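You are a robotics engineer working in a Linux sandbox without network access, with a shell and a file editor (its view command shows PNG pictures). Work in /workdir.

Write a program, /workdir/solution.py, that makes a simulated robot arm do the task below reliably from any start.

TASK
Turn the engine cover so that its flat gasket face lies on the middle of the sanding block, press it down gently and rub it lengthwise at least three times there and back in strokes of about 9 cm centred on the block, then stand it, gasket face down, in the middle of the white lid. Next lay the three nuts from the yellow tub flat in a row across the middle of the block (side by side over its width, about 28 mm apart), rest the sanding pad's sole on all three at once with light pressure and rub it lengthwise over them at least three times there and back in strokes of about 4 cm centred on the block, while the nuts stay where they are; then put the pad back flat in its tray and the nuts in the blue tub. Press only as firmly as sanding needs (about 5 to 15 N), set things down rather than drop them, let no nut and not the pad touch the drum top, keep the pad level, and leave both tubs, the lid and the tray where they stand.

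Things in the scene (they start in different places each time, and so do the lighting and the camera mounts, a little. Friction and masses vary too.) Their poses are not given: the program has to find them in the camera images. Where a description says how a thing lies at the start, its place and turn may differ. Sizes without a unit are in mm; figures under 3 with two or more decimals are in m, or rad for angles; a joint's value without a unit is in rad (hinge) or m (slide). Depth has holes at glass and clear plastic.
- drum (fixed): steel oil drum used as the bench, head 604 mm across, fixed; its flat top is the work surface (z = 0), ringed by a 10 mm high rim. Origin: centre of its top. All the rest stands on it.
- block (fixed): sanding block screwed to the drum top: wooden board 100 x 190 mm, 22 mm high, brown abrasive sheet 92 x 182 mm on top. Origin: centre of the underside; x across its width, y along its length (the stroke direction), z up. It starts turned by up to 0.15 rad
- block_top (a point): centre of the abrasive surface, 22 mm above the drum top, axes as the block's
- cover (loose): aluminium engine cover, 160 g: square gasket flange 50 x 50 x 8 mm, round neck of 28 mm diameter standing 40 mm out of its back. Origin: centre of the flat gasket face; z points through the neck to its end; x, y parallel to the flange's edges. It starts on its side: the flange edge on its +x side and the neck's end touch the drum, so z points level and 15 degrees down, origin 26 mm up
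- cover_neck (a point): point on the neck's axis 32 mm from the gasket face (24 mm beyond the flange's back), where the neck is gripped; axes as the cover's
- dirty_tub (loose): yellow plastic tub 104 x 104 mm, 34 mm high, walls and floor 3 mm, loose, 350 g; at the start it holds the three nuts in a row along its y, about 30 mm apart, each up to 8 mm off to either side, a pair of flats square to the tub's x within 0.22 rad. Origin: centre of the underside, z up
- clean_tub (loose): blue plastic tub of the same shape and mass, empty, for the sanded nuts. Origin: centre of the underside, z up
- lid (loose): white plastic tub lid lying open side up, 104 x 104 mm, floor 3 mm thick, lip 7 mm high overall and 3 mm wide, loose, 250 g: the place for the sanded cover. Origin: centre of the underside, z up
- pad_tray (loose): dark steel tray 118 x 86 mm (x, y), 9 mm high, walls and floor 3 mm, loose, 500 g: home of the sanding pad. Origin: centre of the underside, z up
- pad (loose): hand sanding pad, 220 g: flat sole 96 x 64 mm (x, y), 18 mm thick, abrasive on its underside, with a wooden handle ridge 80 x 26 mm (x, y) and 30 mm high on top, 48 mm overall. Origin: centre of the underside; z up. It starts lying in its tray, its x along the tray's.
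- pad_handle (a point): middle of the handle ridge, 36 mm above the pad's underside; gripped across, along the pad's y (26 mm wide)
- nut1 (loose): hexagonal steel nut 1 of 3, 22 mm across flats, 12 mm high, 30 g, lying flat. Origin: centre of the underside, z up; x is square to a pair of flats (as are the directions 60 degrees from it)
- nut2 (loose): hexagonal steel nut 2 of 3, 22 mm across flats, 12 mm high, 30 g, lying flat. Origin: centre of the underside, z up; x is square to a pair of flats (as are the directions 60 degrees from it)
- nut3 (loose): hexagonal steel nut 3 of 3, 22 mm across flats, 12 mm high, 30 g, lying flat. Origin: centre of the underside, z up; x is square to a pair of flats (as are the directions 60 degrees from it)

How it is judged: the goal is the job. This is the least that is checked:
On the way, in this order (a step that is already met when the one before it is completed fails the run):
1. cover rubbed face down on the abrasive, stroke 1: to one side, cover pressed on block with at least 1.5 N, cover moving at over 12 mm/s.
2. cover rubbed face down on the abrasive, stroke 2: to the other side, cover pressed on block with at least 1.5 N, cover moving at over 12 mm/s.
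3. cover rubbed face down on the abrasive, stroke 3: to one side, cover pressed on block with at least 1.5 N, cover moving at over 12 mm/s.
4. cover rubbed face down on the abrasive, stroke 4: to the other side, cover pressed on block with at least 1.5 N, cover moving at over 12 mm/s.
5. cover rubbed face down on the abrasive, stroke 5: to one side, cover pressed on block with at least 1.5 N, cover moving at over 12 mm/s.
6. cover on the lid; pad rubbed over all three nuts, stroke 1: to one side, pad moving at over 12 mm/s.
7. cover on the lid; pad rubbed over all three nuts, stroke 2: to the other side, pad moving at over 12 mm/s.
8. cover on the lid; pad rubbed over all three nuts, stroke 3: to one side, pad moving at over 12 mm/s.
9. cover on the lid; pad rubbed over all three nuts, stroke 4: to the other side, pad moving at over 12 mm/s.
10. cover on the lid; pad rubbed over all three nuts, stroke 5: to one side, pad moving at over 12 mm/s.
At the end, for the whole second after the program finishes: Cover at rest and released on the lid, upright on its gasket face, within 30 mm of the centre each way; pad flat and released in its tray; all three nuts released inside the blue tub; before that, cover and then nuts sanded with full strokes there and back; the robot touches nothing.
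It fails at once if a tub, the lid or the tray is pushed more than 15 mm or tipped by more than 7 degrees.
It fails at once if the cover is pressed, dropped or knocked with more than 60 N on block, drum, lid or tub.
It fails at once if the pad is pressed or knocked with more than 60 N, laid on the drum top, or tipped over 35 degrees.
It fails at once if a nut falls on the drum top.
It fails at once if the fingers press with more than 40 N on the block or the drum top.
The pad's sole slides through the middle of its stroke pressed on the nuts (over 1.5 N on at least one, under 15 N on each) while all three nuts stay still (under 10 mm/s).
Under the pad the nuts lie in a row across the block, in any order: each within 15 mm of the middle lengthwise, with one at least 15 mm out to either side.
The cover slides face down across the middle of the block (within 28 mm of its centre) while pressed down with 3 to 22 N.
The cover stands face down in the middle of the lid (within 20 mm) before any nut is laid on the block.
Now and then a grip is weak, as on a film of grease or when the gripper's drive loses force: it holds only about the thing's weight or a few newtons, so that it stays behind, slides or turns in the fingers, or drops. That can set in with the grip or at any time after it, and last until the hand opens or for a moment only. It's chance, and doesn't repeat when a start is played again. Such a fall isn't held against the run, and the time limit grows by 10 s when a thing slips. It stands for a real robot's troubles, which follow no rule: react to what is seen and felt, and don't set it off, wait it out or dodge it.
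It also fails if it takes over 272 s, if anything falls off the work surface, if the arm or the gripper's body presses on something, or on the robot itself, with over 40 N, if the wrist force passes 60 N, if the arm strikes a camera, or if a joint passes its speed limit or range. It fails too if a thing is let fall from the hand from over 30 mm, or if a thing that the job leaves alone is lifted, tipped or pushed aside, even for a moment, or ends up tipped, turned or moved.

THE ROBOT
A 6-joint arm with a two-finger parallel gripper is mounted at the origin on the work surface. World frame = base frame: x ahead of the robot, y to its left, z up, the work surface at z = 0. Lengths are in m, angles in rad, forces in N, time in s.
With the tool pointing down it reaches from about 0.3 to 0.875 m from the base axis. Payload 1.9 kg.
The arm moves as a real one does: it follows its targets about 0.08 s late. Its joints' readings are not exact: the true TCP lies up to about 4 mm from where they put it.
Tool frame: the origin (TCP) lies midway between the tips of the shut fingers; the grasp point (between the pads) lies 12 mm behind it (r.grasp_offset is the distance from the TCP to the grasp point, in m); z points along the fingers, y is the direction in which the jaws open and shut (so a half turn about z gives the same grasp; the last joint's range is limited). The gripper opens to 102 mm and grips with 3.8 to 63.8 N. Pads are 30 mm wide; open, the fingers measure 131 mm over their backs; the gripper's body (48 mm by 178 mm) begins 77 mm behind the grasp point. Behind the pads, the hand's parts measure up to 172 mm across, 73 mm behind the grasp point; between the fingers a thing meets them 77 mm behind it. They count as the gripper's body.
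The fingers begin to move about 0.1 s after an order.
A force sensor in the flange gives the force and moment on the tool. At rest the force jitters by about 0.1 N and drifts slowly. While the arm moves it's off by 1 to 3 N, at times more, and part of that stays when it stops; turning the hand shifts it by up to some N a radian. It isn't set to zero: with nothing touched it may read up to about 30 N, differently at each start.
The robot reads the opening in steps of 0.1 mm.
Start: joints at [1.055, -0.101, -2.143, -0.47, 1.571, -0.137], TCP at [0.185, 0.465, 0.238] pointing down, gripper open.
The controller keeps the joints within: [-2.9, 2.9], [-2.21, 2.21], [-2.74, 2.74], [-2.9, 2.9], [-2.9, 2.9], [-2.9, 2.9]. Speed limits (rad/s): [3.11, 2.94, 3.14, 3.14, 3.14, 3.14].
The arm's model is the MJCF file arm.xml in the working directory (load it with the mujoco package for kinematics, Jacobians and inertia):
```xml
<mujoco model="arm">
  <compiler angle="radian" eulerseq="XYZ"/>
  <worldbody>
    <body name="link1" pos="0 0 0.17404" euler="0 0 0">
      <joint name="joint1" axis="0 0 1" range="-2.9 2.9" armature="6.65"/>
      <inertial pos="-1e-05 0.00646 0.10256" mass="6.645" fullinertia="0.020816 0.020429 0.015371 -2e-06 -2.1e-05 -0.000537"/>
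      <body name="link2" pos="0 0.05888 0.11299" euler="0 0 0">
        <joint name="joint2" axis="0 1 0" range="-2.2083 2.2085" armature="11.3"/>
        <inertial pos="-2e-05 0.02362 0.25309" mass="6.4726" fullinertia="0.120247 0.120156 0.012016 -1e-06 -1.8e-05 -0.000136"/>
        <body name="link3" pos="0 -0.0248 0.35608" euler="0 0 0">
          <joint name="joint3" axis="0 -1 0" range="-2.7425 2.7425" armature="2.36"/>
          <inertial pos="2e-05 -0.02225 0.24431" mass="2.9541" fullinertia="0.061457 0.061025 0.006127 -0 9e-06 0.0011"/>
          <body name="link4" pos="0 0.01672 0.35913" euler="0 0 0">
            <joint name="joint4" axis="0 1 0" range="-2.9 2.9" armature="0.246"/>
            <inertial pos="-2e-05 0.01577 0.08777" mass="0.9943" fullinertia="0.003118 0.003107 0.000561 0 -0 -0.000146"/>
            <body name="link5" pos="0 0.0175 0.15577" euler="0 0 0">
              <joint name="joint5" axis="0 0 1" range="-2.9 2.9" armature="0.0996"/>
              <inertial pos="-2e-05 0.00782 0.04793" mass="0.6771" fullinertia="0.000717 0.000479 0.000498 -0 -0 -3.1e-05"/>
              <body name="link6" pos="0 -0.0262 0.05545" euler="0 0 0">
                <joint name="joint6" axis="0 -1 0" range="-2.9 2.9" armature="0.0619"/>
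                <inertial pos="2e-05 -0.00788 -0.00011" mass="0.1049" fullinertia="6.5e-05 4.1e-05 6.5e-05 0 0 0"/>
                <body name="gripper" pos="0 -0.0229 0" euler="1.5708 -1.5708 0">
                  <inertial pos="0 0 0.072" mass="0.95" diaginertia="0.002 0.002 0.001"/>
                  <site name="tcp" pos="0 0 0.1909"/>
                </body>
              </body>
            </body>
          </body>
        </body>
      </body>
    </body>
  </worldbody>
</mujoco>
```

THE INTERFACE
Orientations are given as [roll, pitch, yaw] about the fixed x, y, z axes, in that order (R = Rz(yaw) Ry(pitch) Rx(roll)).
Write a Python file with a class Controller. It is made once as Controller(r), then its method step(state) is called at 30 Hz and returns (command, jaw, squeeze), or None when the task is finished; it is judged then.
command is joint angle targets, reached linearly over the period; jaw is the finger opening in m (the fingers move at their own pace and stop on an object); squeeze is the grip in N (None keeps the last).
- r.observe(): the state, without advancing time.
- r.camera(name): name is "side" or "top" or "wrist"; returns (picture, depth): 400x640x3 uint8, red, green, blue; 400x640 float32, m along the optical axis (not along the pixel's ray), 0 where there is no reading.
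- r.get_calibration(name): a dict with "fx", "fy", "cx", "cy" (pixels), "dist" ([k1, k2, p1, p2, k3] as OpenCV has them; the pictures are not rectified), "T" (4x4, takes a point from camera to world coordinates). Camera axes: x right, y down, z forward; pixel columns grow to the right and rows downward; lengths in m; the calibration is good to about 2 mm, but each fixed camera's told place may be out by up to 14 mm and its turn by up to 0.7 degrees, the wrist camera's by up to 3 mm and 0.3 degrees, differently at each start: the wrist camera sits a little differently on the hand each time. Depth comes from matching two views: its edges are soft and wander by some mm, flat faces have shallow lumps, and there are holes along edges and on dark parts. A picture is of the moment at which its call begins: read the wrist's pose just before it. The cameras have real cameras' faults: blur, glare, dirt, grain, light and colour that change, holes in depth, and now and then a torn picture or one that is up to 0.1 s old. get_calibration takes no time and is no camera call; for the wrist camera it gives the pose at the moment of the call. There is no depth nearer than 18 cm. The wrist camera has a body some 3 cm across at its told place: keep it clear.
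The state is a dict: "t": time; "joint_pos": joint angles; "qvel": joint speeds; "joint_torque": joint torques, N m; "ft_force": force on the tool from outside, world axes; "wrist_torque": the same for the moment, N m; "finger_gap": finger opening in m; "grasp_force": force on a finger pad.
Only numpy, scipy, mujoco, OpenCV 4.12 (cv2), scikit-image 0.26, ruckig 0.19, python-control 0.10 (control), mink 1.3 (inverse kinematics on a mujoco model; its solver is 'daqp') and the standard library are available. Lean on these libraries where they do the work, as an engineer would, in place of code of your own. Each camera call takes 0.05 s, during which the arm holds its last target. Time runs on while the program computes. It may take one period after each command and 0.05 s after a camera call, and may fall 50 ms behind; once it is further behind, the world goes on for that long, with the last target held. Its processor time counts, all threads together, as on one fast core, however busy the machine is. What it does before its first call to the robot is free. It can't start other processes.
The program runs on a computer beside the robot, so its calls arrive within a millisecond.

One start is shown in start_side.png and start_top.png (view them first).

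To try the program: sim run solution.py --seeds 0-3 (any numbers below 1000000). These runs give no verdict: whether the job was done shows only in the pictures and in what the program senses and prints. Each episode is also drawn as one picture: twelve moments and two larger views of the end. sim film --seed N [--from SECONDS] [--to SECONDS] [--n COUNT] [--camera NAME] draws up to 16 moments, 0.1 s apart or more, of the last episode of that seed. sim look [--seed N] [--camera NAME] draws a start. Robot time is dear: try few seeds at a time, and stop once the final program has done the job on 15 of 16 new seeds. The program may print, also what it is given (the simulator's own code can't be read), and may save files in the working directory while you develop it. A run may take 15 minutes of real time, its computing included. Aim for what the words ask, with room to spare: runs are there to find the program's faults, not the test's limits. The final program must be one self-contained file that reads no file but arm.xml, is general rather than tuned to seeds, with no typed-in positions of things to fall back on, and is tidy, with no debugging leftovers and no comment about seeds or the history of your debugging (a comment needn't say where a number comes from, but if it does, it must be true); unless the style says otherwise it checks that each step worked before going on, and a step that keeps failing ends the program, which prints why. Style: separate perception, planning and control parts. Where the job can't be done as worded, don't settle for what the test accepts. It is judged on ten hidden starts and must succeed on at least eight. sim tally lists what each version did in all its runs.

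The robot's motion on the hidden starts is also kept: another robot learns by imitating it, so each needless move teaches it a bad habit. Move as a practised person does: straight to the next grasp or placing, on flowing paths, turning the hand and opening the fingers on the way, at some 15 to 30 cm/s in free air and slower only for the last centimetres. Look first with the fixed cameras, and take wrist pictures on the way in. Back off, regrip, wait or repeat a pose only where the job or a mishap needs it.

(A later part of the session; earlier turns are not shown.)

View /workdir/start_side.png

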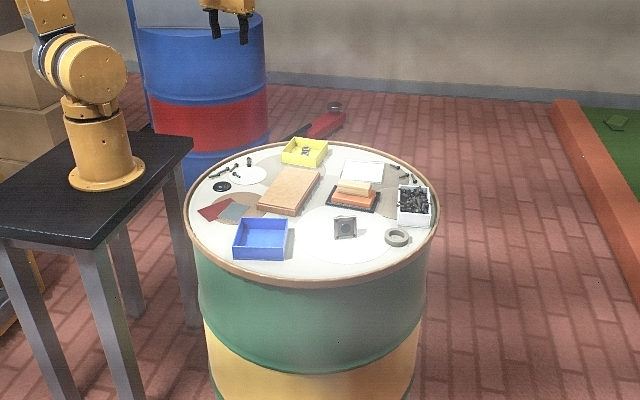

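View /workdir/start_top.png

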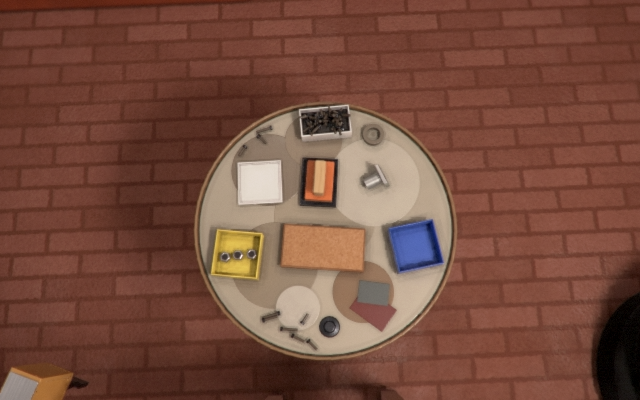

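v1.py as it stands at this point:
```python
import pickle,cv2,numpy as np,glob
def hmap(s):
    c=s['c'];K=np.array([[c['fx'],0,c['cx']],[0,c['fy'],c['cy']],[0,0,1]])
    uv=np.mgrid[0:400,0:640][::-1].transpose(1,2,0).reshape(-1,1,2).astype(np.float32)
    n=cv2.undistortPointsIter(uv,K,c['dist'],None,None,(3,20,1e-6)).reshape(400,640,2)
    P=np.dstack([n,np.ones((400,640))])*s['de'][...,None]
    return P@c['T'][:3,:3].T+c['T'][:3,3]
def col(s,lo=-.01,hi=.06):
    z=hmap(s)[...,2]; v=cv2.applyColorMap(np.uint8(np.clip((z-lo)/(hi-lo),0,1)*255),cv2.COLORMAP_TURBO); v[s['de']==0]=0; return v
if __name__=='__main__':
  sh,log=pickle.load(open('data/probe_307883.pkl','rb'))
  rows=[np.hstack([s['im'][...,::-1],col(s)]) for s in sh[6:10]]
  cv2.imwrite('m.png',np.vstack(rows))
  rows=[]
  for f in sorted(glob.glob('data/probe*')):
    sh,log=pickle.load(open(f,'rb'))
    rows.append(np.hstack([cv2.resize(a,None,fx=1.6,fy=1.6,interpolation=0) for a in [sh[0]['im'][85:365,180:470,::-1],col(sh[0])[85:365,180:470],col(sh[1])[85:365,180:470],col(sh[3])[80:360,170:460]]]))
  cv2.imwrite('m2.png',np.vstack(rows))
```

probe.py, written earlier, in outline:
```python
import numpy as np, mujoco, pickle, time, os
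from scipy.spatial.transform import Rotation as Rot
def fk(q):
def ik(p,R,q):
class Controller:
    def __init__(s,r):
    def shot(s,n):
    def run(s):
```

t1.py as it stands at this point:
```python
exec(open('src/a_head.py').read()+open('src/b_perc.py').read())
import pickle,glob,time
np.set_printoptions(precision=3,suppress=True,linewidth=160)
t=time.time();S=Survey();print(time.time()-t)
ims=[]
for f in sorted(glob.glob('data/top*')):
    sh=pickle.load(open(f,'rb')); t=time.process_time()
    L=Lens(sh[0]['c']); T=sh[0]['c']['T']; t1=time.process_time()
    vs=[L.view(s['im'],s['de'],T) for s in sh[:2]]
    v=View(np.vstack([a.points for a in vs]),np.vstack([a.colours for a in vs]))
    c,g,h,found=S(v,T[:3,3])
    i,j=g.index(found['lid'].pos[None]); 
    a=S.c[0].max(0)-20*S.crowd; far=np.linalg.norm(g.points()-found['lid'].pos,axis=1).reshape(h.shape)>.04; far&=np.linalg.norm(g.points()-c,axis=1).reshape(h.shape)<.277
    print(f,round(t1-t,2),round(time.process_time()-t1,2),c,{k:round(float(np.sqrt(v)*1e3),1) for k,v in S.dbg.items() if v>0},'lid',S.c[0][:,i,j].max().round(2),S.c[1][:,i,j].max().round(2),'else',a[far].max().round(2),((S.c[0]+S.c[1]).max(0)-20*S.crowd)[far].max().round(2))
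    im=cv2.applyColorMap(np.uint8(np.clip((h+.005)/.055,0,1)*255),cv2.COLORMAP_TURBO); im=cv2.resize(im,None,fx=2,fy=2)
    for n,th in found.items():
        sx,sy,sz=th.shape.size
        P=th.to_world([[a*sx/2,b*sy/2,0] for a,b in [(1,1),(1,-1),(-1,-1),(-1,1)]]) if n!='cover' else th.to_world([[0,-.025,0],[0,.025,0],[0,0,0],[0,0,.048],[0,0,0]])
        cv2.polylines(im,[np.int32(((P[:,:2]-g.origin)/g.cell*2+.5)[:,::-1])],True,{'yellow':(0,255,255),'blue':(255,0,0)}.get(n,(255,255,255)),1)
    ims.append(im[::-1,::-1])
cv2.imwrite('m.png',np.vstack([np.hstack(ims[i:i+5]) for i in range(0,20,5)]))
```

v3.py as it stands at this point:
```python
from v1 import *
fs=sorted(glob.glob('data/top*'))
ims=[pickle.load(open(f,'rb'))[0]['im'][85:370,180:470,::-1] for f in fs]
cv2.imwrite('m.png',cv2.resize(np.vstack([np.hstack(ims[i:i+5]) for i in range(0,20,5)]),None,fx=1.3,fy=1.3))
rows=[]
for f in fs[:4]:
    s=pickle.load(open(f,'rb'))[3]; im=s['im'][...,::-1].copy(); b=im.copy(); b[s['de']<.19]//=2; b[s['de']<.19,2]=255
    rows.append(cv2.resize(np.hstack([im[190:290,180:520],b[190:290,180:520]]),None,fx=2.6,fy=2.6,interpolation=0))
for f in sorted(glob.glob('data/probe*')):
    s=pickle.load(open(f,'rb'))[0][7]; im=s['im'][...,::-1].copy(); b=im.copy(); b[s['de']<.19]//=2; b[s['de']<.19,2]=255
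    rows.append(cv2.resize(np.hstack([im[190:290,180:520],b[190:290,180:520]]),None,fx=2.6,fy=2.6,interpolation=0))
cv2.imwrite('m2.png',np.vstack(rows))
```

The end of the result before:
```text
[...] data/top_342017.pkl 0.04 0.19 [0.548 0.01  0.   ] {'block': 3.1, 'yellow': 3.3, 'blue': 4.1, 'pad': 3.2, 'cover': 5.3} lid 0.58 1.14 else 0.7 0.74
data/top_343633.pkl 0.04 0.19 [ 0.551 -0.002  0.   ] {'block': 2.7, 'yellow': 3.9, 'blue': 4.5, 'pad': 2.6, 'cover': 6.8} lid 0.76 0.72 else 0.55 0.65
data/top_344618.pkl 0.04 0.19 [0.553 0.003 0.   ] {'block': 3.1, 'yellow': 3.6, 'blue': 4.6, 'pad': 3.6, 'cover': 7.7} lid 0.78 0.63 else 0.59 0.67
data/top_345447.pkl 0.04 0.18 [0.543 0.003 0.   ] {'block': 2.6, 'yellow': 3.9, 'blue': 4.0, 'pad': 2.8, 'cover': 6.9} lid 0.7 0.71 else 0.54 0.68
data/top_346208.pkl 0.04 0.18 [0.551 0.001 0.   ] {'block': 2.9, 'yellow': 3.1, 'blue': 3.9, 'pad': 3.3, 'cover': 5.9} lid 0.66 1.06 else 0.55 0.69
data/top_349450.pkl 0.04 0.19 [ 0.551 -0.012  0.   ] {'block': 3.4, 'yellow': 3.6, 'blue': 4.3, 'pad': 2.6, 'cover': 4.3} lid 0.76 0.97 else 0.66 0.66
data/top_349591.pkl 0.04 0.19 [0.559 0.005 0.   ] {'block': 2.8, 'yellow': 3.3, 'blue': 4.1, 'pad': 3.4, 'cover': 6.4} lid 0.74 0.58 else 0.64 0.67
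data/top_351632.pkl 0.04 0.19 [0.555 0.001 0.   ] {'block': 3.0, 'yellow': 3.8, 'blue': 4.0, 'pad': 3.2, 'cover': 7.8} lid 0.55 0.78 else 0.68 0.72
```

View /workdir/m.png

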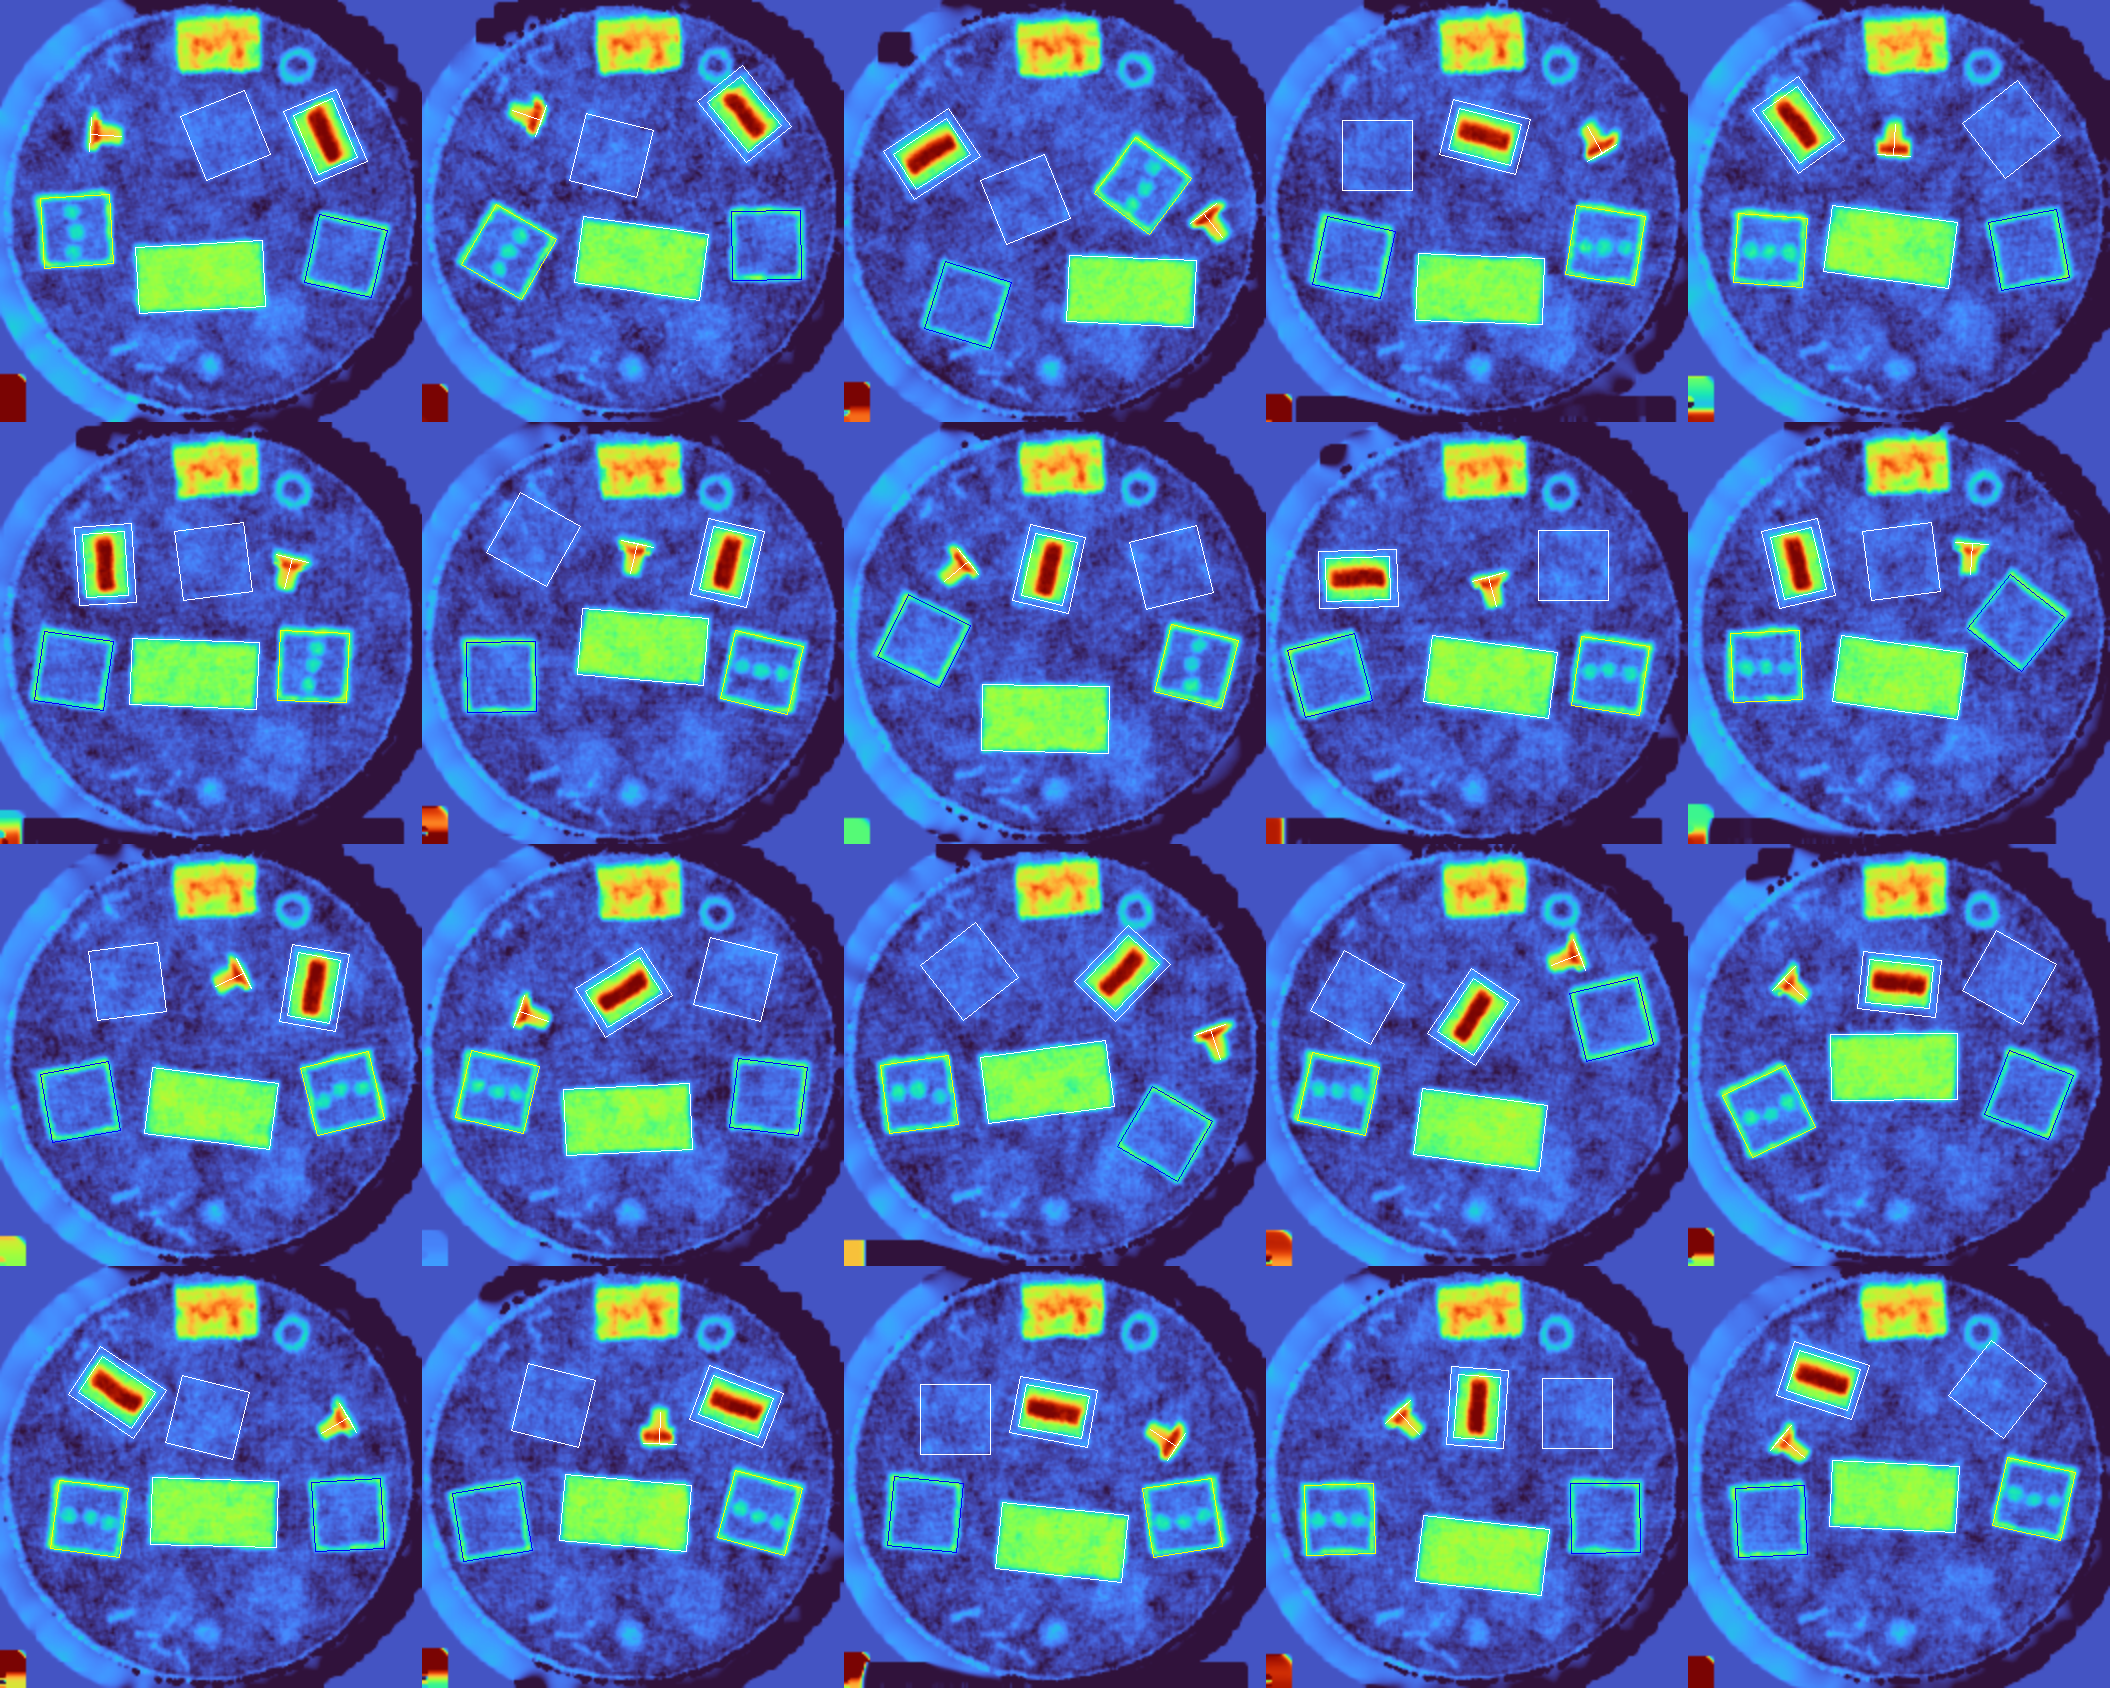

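```bash
cd /workdir; cat > t2.py <<'E'
exec(open('src/a_head.py').read()+open('src/b_perc.py').read())
import pickle,glob,time
np.set_printoptions(precision=1,suppress=True,linewidth=160)
S=Survey(); tiles=[]
for f in sorted(glob.glob('data/probe*')):
    sh,_=pickle.load(open(f,'rb'))
    L=Lens(sh[0]['c']); T=sh[0]['c']['T']
    vs=[L.view(s['im'],s['de'],T) for s in sh[:2]]
    c,g,h,found=S(View(np.vstack([a.points for a in vs]),np.vstack([a.colours for a in vs])),T[:3,3])
    W=Lens(sh[5]['c']); print(f)
    res={n:[] for n in found}
    for s in sh[6:10]:
        t=time.process_time()
        T=s['c']['T']; v=W.view(s['im'],s['de'],T,0.006); p=v.points[::20]; p=p[np.linalg.norm(p[:,:2]-c[:2],axis=1)<.28]
        v=level(v,T[:3,3],p[p[:,2]<.012],(.004,.002,.0012)); t1=time.process_time()-t
        for n,th in found.items():
            t=time.process_time()
            oth=[o for k,o in found.items() if k!=n]
            a,m=fit(th,v,.002,FLOOR*(n=='pad'),oth); a,m=fit(a,v,.0007,FLOOR*(n=='pad'),oth)
            if m<1: res[n].append(f"{(a.pos-th.pos)[:2]*1e3} {np.degrees(wrap(a.yaw-th.yaw)):.1f} m{m:.2f} n{np.sum(np.abs(a.distance(v.points))<.002)} t{(time.process_time()-t)*1e3:.0f}")
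        y=found['yellow']; P=v.near(y.pos,.06)
        if len(P)>3000:
            px=W.project((y.pos[None]-T[:3,3])@T[:3,:3])[0].astype(int)
            from v1 import col
            sl=np.s_[max(0,px[1]-70):max(0,px[1]-70)+140,max(0,px[0]-70):max(0,px[0]-70)+140]
            tiles.append(cv2.resize(np.vstack([s['im'][sl][...,::-1],col(s,-.005,.025)[sl]]),None,fx=3,fy=3,interpolation=0))
    print('view t',t1)
    for n in res: print('  ',n,' | '.join(res[n]))
cv2.imwrite('m.png',np.hstack([t for t in tiles if t.shape==(840,420,3)]))
E
OMP_NUM_THREADS=1 OPENBLAS_NUM_THREADS=1 python t2.py
```

View /workdir/m.png

```text
data/probe_307883.pkl
view t 0.005395252000000017
   block [-0.5 -5.4] -0.9 m0.18 n1629 t12 | [0.2 1.5] -0.3 m0.09 n381 t11 | [ 0.8 -4.7] -0.8 m0.11 n17071 t16 | [-0.3 -4.5] -0.4 m0.21 n11217 t16
   yellow [ 5.9 -4.9] -0.6 m0.05 n432 t22 | [ 5.1 -3.6] -1.7 m0.03 n7318 t21
   blue [ 2.7 -2.7] -0.0 m0.00 n11055 t17 | [ 1.6 -5.2] -0.3 m0.01 n10718 t19 | [ 3.1 -7.5] -1.3 m0.02 n1103 t21
   pad [ 4.3 -6.6] -0.3 m0.19 n3594 t20 | [ 3.6 -8.2] -0.5 m0.09 n5413 t23
   cover [-1.7 -7.3] -2.1 m0.07 n768 t13 | [-0.8 -7.6] -0.4 m0.06 n1520 t17 | [ 1.1 -7.5] 0.5 m0.08 n192 t17
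   tray [2.1 0.6] -0.5 m0.05 n2402 t22 | [ 2.  -7.9] -1.4 m0.03 n2993 t27
   lid [ 1.3 -2.2] -1.1 m0.04 n2103 t16 | [ 1.8 -3.3] -0.8 m0.03 n13255 t22 | [ 1.6 -5.8] 0.1 m0.01 n6219 t24
data/probe_310579.pkl
view t 0.004438041999999864
   block [0.3 2.8] 1.0 m0.15 n1081 t11 | [2.9 2.3] 3.8 m0.07 n51 t10 | [-0.2 -1.4] 0.2 m0.15 n16165 t16 | [5.  2.3] 2.4 m0.25 n11455 t16
   yellow [9.2 0.5] 1.0 m0.04 n1948 t18 | [5.  3.3] 1.3 m0.01 n8955 t18
   blue [0.1 0.8] 0.8 m0.01 n10742 t16 | [-0.6  0.5] 0.6 m0.01 n9578 t16 | [0.6 0.3] 1.5 m0.01 n926 t16
   pad [2.3 4.2] 1.9 m0.14 n4583 t14 | [1.5 2.2] 2.5 m0.14 n6016 t15
   cover [2.6 4.6] -0.4 m0.05 n1239 t15 | [-0.3  5.5] 0.4 m0.07 n1726 t18
   tray [-0.1  2.4] 1.0 m0.09 n1654 t18 | [-0.7  2.1] 0.5 m0.02 n2936 t18 | [ 2. -2.] -2.6 m0.03 n138 t17
   lid [3.  6.5] 1.7 m0.01 n12135 t21 | [3.2 4.1] 0.4 m0.01 n11572 t23
data/probe_326325.pkl
view t 0.004831531999999861
   block [-4.7  1.5] 0.5 m0.20 n2037 t12 | [-8.9 -4.5] -0.6 m0.10 n16797 t18 | [-1.8  3.6] 0.9 m0.19 n11920 t17
   yellow [-5.8  2.2] -1.8 m0.04 n882 t19 | [-5.   1.1] -0.9 m0.02 n8686 t22
   blue [-7.   0.5] 1.6 m0.01 n11125 t18 | [-4.9  1.1] 1.2 m0.02 n11112 t18 | [-3.3 -1. ] 2.1 m0.03 n666 t17
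   pad [-6.6  3. ] -2.3 m0.22 n4026 t16 | [-5.9  2. ] 0.0 m0.20 n6075 t19 | [ 3.1 -5.7] -2.5 m0.07 n294 t18
   cover [-6.8  0.8] 2.4 m0.01 n200 t18 | [-4.2 -0.3] 2.2 m0.05 n1817 t19
   tray [-5.   2.3] -1.4 m0.08 n2060 t16 | [-5.6  1.1] -1.6 m0.04 n3577 t22 | [-4.5 -1.1] -0.2 m0.03 n1275 t21
   lid [-5.3  0.7] -1.9 m0.01 n12322 t23 | [-5.2 -0.7] -1.8 m0.01 n12289 t22
data/probe_338424.pkl
view t 0.004862482000000057
   block [0.1 5.3] -0.4 m0.22 n999 t12 | [-9.6 15.4] -2.2 m0.09 n527 t14 | [-6.7  0.5] -0.1 m0.10 n16835 t18 | [-2.2  7.7] -1.0 m0.19 n12773 t17
   yellow [-2.7  2.7] -0.1 m0.03 n766 t18 | [-2.7  3.7] -0.9 m0.03 n8941 t22
   blue [-3.4  3.7] 0.5 m0.02 n11003 t15 | [-3.8  2.6] 0.4 m0.02 n10887 t22 | [-0.1 -0.9] -3.1 m0.02 n1226 t20
   pad [0.9 8.1] -2.3 m0.12 n123 t12 | [-3.5  4.7] 0.3 m0.24 n1990 t18 | [-3.1  4.2] -2.9 m0.21 n6465 t22 | [-2.3 -3.7] -0.4 m0.14 n159 t15
   cover [-5.1  1.9] -0.2 m0.08 n1499 t19 | [-4.2  1.3] -0.3 m0.05 n1340 t19
   tray [-6.4  6.9] 0.5 m0.04 n318 t18 | [-6.   6.9] 1.0 m0.06 n1864 t19 | [-4.8  5.2] -0.2 m0.05 n2944 t24 | [-7.4  1.3] 6.2 m0.07 n806 t19
   lid [-5.9  6.3] 0.8 m0.02 n10828 t20 | [-5.5  4.7] 1.1 m0.02 n13222 t20
```

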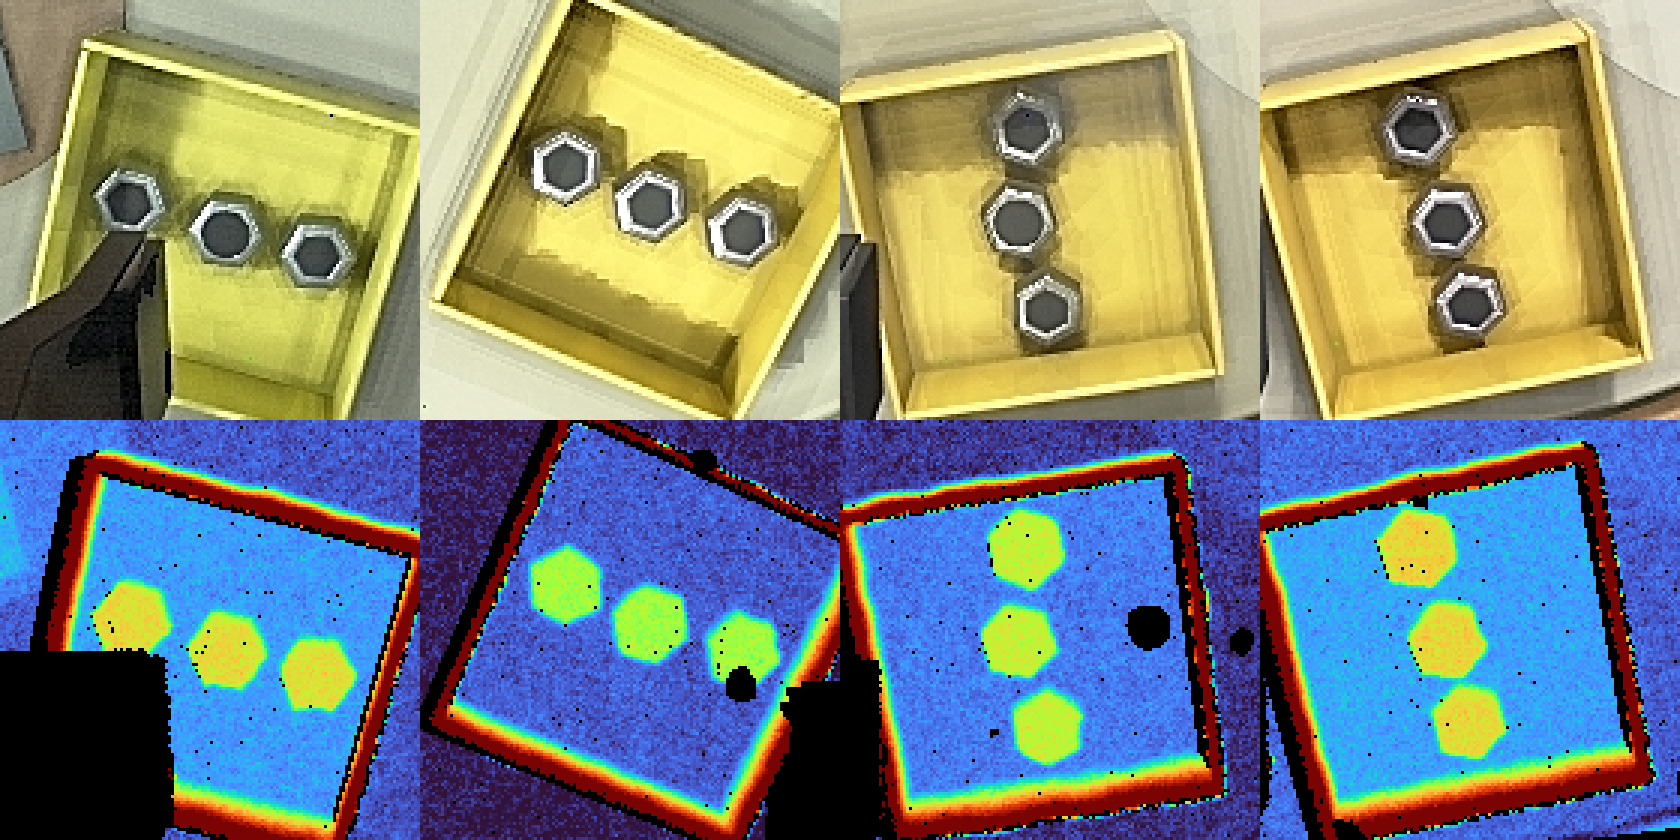

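```bash
cd /workdir; cat > t3.py <<'E'
exec(open('src/a_head.py').read()+open('src/b_perc.py').read())
import pickle,glob,time
np.set_printoptions(precision=2,suppress=True,linewidth=160)
S=Survey(); tiles=[]
for f in sorted(glob.glob('data/probe*')):
    sh,log=pickle.load(open(f,'rb'))
    L=Lens(sh[0]['c']); T=sh[0]['c']['T']
    vs=[L.view(s['im'],s['de'],T) for s in sh[:2]]
    c,g,h,found=S(View(np.vstack([a.points for a in vs]),np.vstack([a.colours for a in vs])),T[:3,3])
    W=Lens(sh[5]['c'])
    for s in sh[8:10]:
        T=s['c']['T']; v=W.view(s['im'],s['de'],T,0.006); p=v.points[::20]; p=p[np.linalg.norm(p[:,:2]-c[:2],axis=1)<.28]
        v=level(v,T[:3,3],p[p[:,2]<.012],(.004,.002,.0012))
        print(f,'lift %.1f'%(v.lift*1e3),{n:round(float(np.median(v.points[found[n].covers(v.points,-.015),2])*1e3),1) for n in ['block','lid','yellow'] if found[n].covers(v.points,-.015).any()}, np.percentile(v.near(found['pad'].pos,.01)[:,2],50) if len(v.near(found['pad'].pos,.01)) else 0)
    z=cv2.applyColorMap(np.uint8(np.clip((Grid(c,.3,.001).average(v.points,v.points[:,2])+.003)/.008,0,1)*255),cv2.COLORMAP_TURBO); tiles.append(z[::-1,::-1][:,:450])
cv2.imwrite('m.png',np.hstack(tiles))
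R=[]
for f in sorted(glob.glob('data/top*')):
    s=pickle.load(open(f,'rb'))[3]; m=s['de']<.19
    m=cv2.medianBlur(np.uint8(m),3)
    R.append([np.median(200+(1-m[200:240,200:245]).sum(0)),np.median(200+(1-m[200:240,425:460]).sum(0)),np.median(240+m[230:262,240:290].sum(1))])
R=np.array(R);print(R.T,R.mean(0),R.std(0))
from probe import fk
p,Rr=fk(s['st']['joint_pos']);T=s['c']['T']
for q in [(.015,-.057,0),(.015,.057,0),(0.015,-.051,0),(-.015,-.051,0),(0,-.051,0)]:
    print(q,W.project(((p+Rr@q)[None]-T[:3,3])@T[:3,:3]))
import probe
print(fk(log[-1]['joint_pos'])[0]*1e3)
E
OMP_NUM_THREADS=1 OPENBLAS_NUM_THREADS=1 python t3.py
```

View /workdir/m.png

```text
data/probe_307883.pkl lift -1.4 {'block': 21.3, 'lid': 1.9, 'yellow': 1.9} 0.049185526
data/probe_307883.pkl lift -1.2 {'block': 20.9, 'lid': 2.0, 'yellow': 2.6} 0.04996498
data/probe_310579.pkl lift -4.1 {'block': 21.2, 'lid': 1.8, 'yellow': 2.0} 0
data/probe_310579.pkl lift -3.7 {'block': 20.8, 'lid': 1.8, 'yellow': 2.4} 0
data/probe_326325.pkl lift -2.8 {'block': 21.4, 'lid': 2.1, 'yellow': 2.1} 0
data/probe_326325.pkl lift -2.3 {'block': 21.0, 'lid': 2.1, 'yellow': 2.3} 0
data/probe_338424.pkl lift -1.0 {'block': 21.3, 'yellow': 2.3} 0.050177824
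data/probe_338424.pkl lift -0.5 {'block': 21.0, 'yellow': 2.0} 0
[[221.  224.  224.  223.  221.  219.  219.  215.  223.  224.  216.  225.  223.  219.  221.  218.  221.  222.  221.  224. ]
 [220.  223.  224.  221.  220.  218.  219.  214.  223.  224.  216.  225.  222.  218.  220.  218.  213.  221.  221.  223. ]
 [264.  265.5 261.  259.  257.  267.  262.  258.  263.  263.  261.  261.  264.  263.  262.  262.  265.  260.  260.  263. ]] [221.15 220.15 262.02] [2.71 3.2  2.44]
(0.015, -0.057, 0) [[248.66 219.54]]
(0.015, 0.057, 0) [[470.17 219.04]]
(0.015, -0.051, 0) [[260.42 219.6 ]]
(-0.015, -0.051, 0) [[263.06 274.41]]
(0, -0.051, 0) [[261.7  247.69]]
[ 520.13 -179.85  159.92]
```

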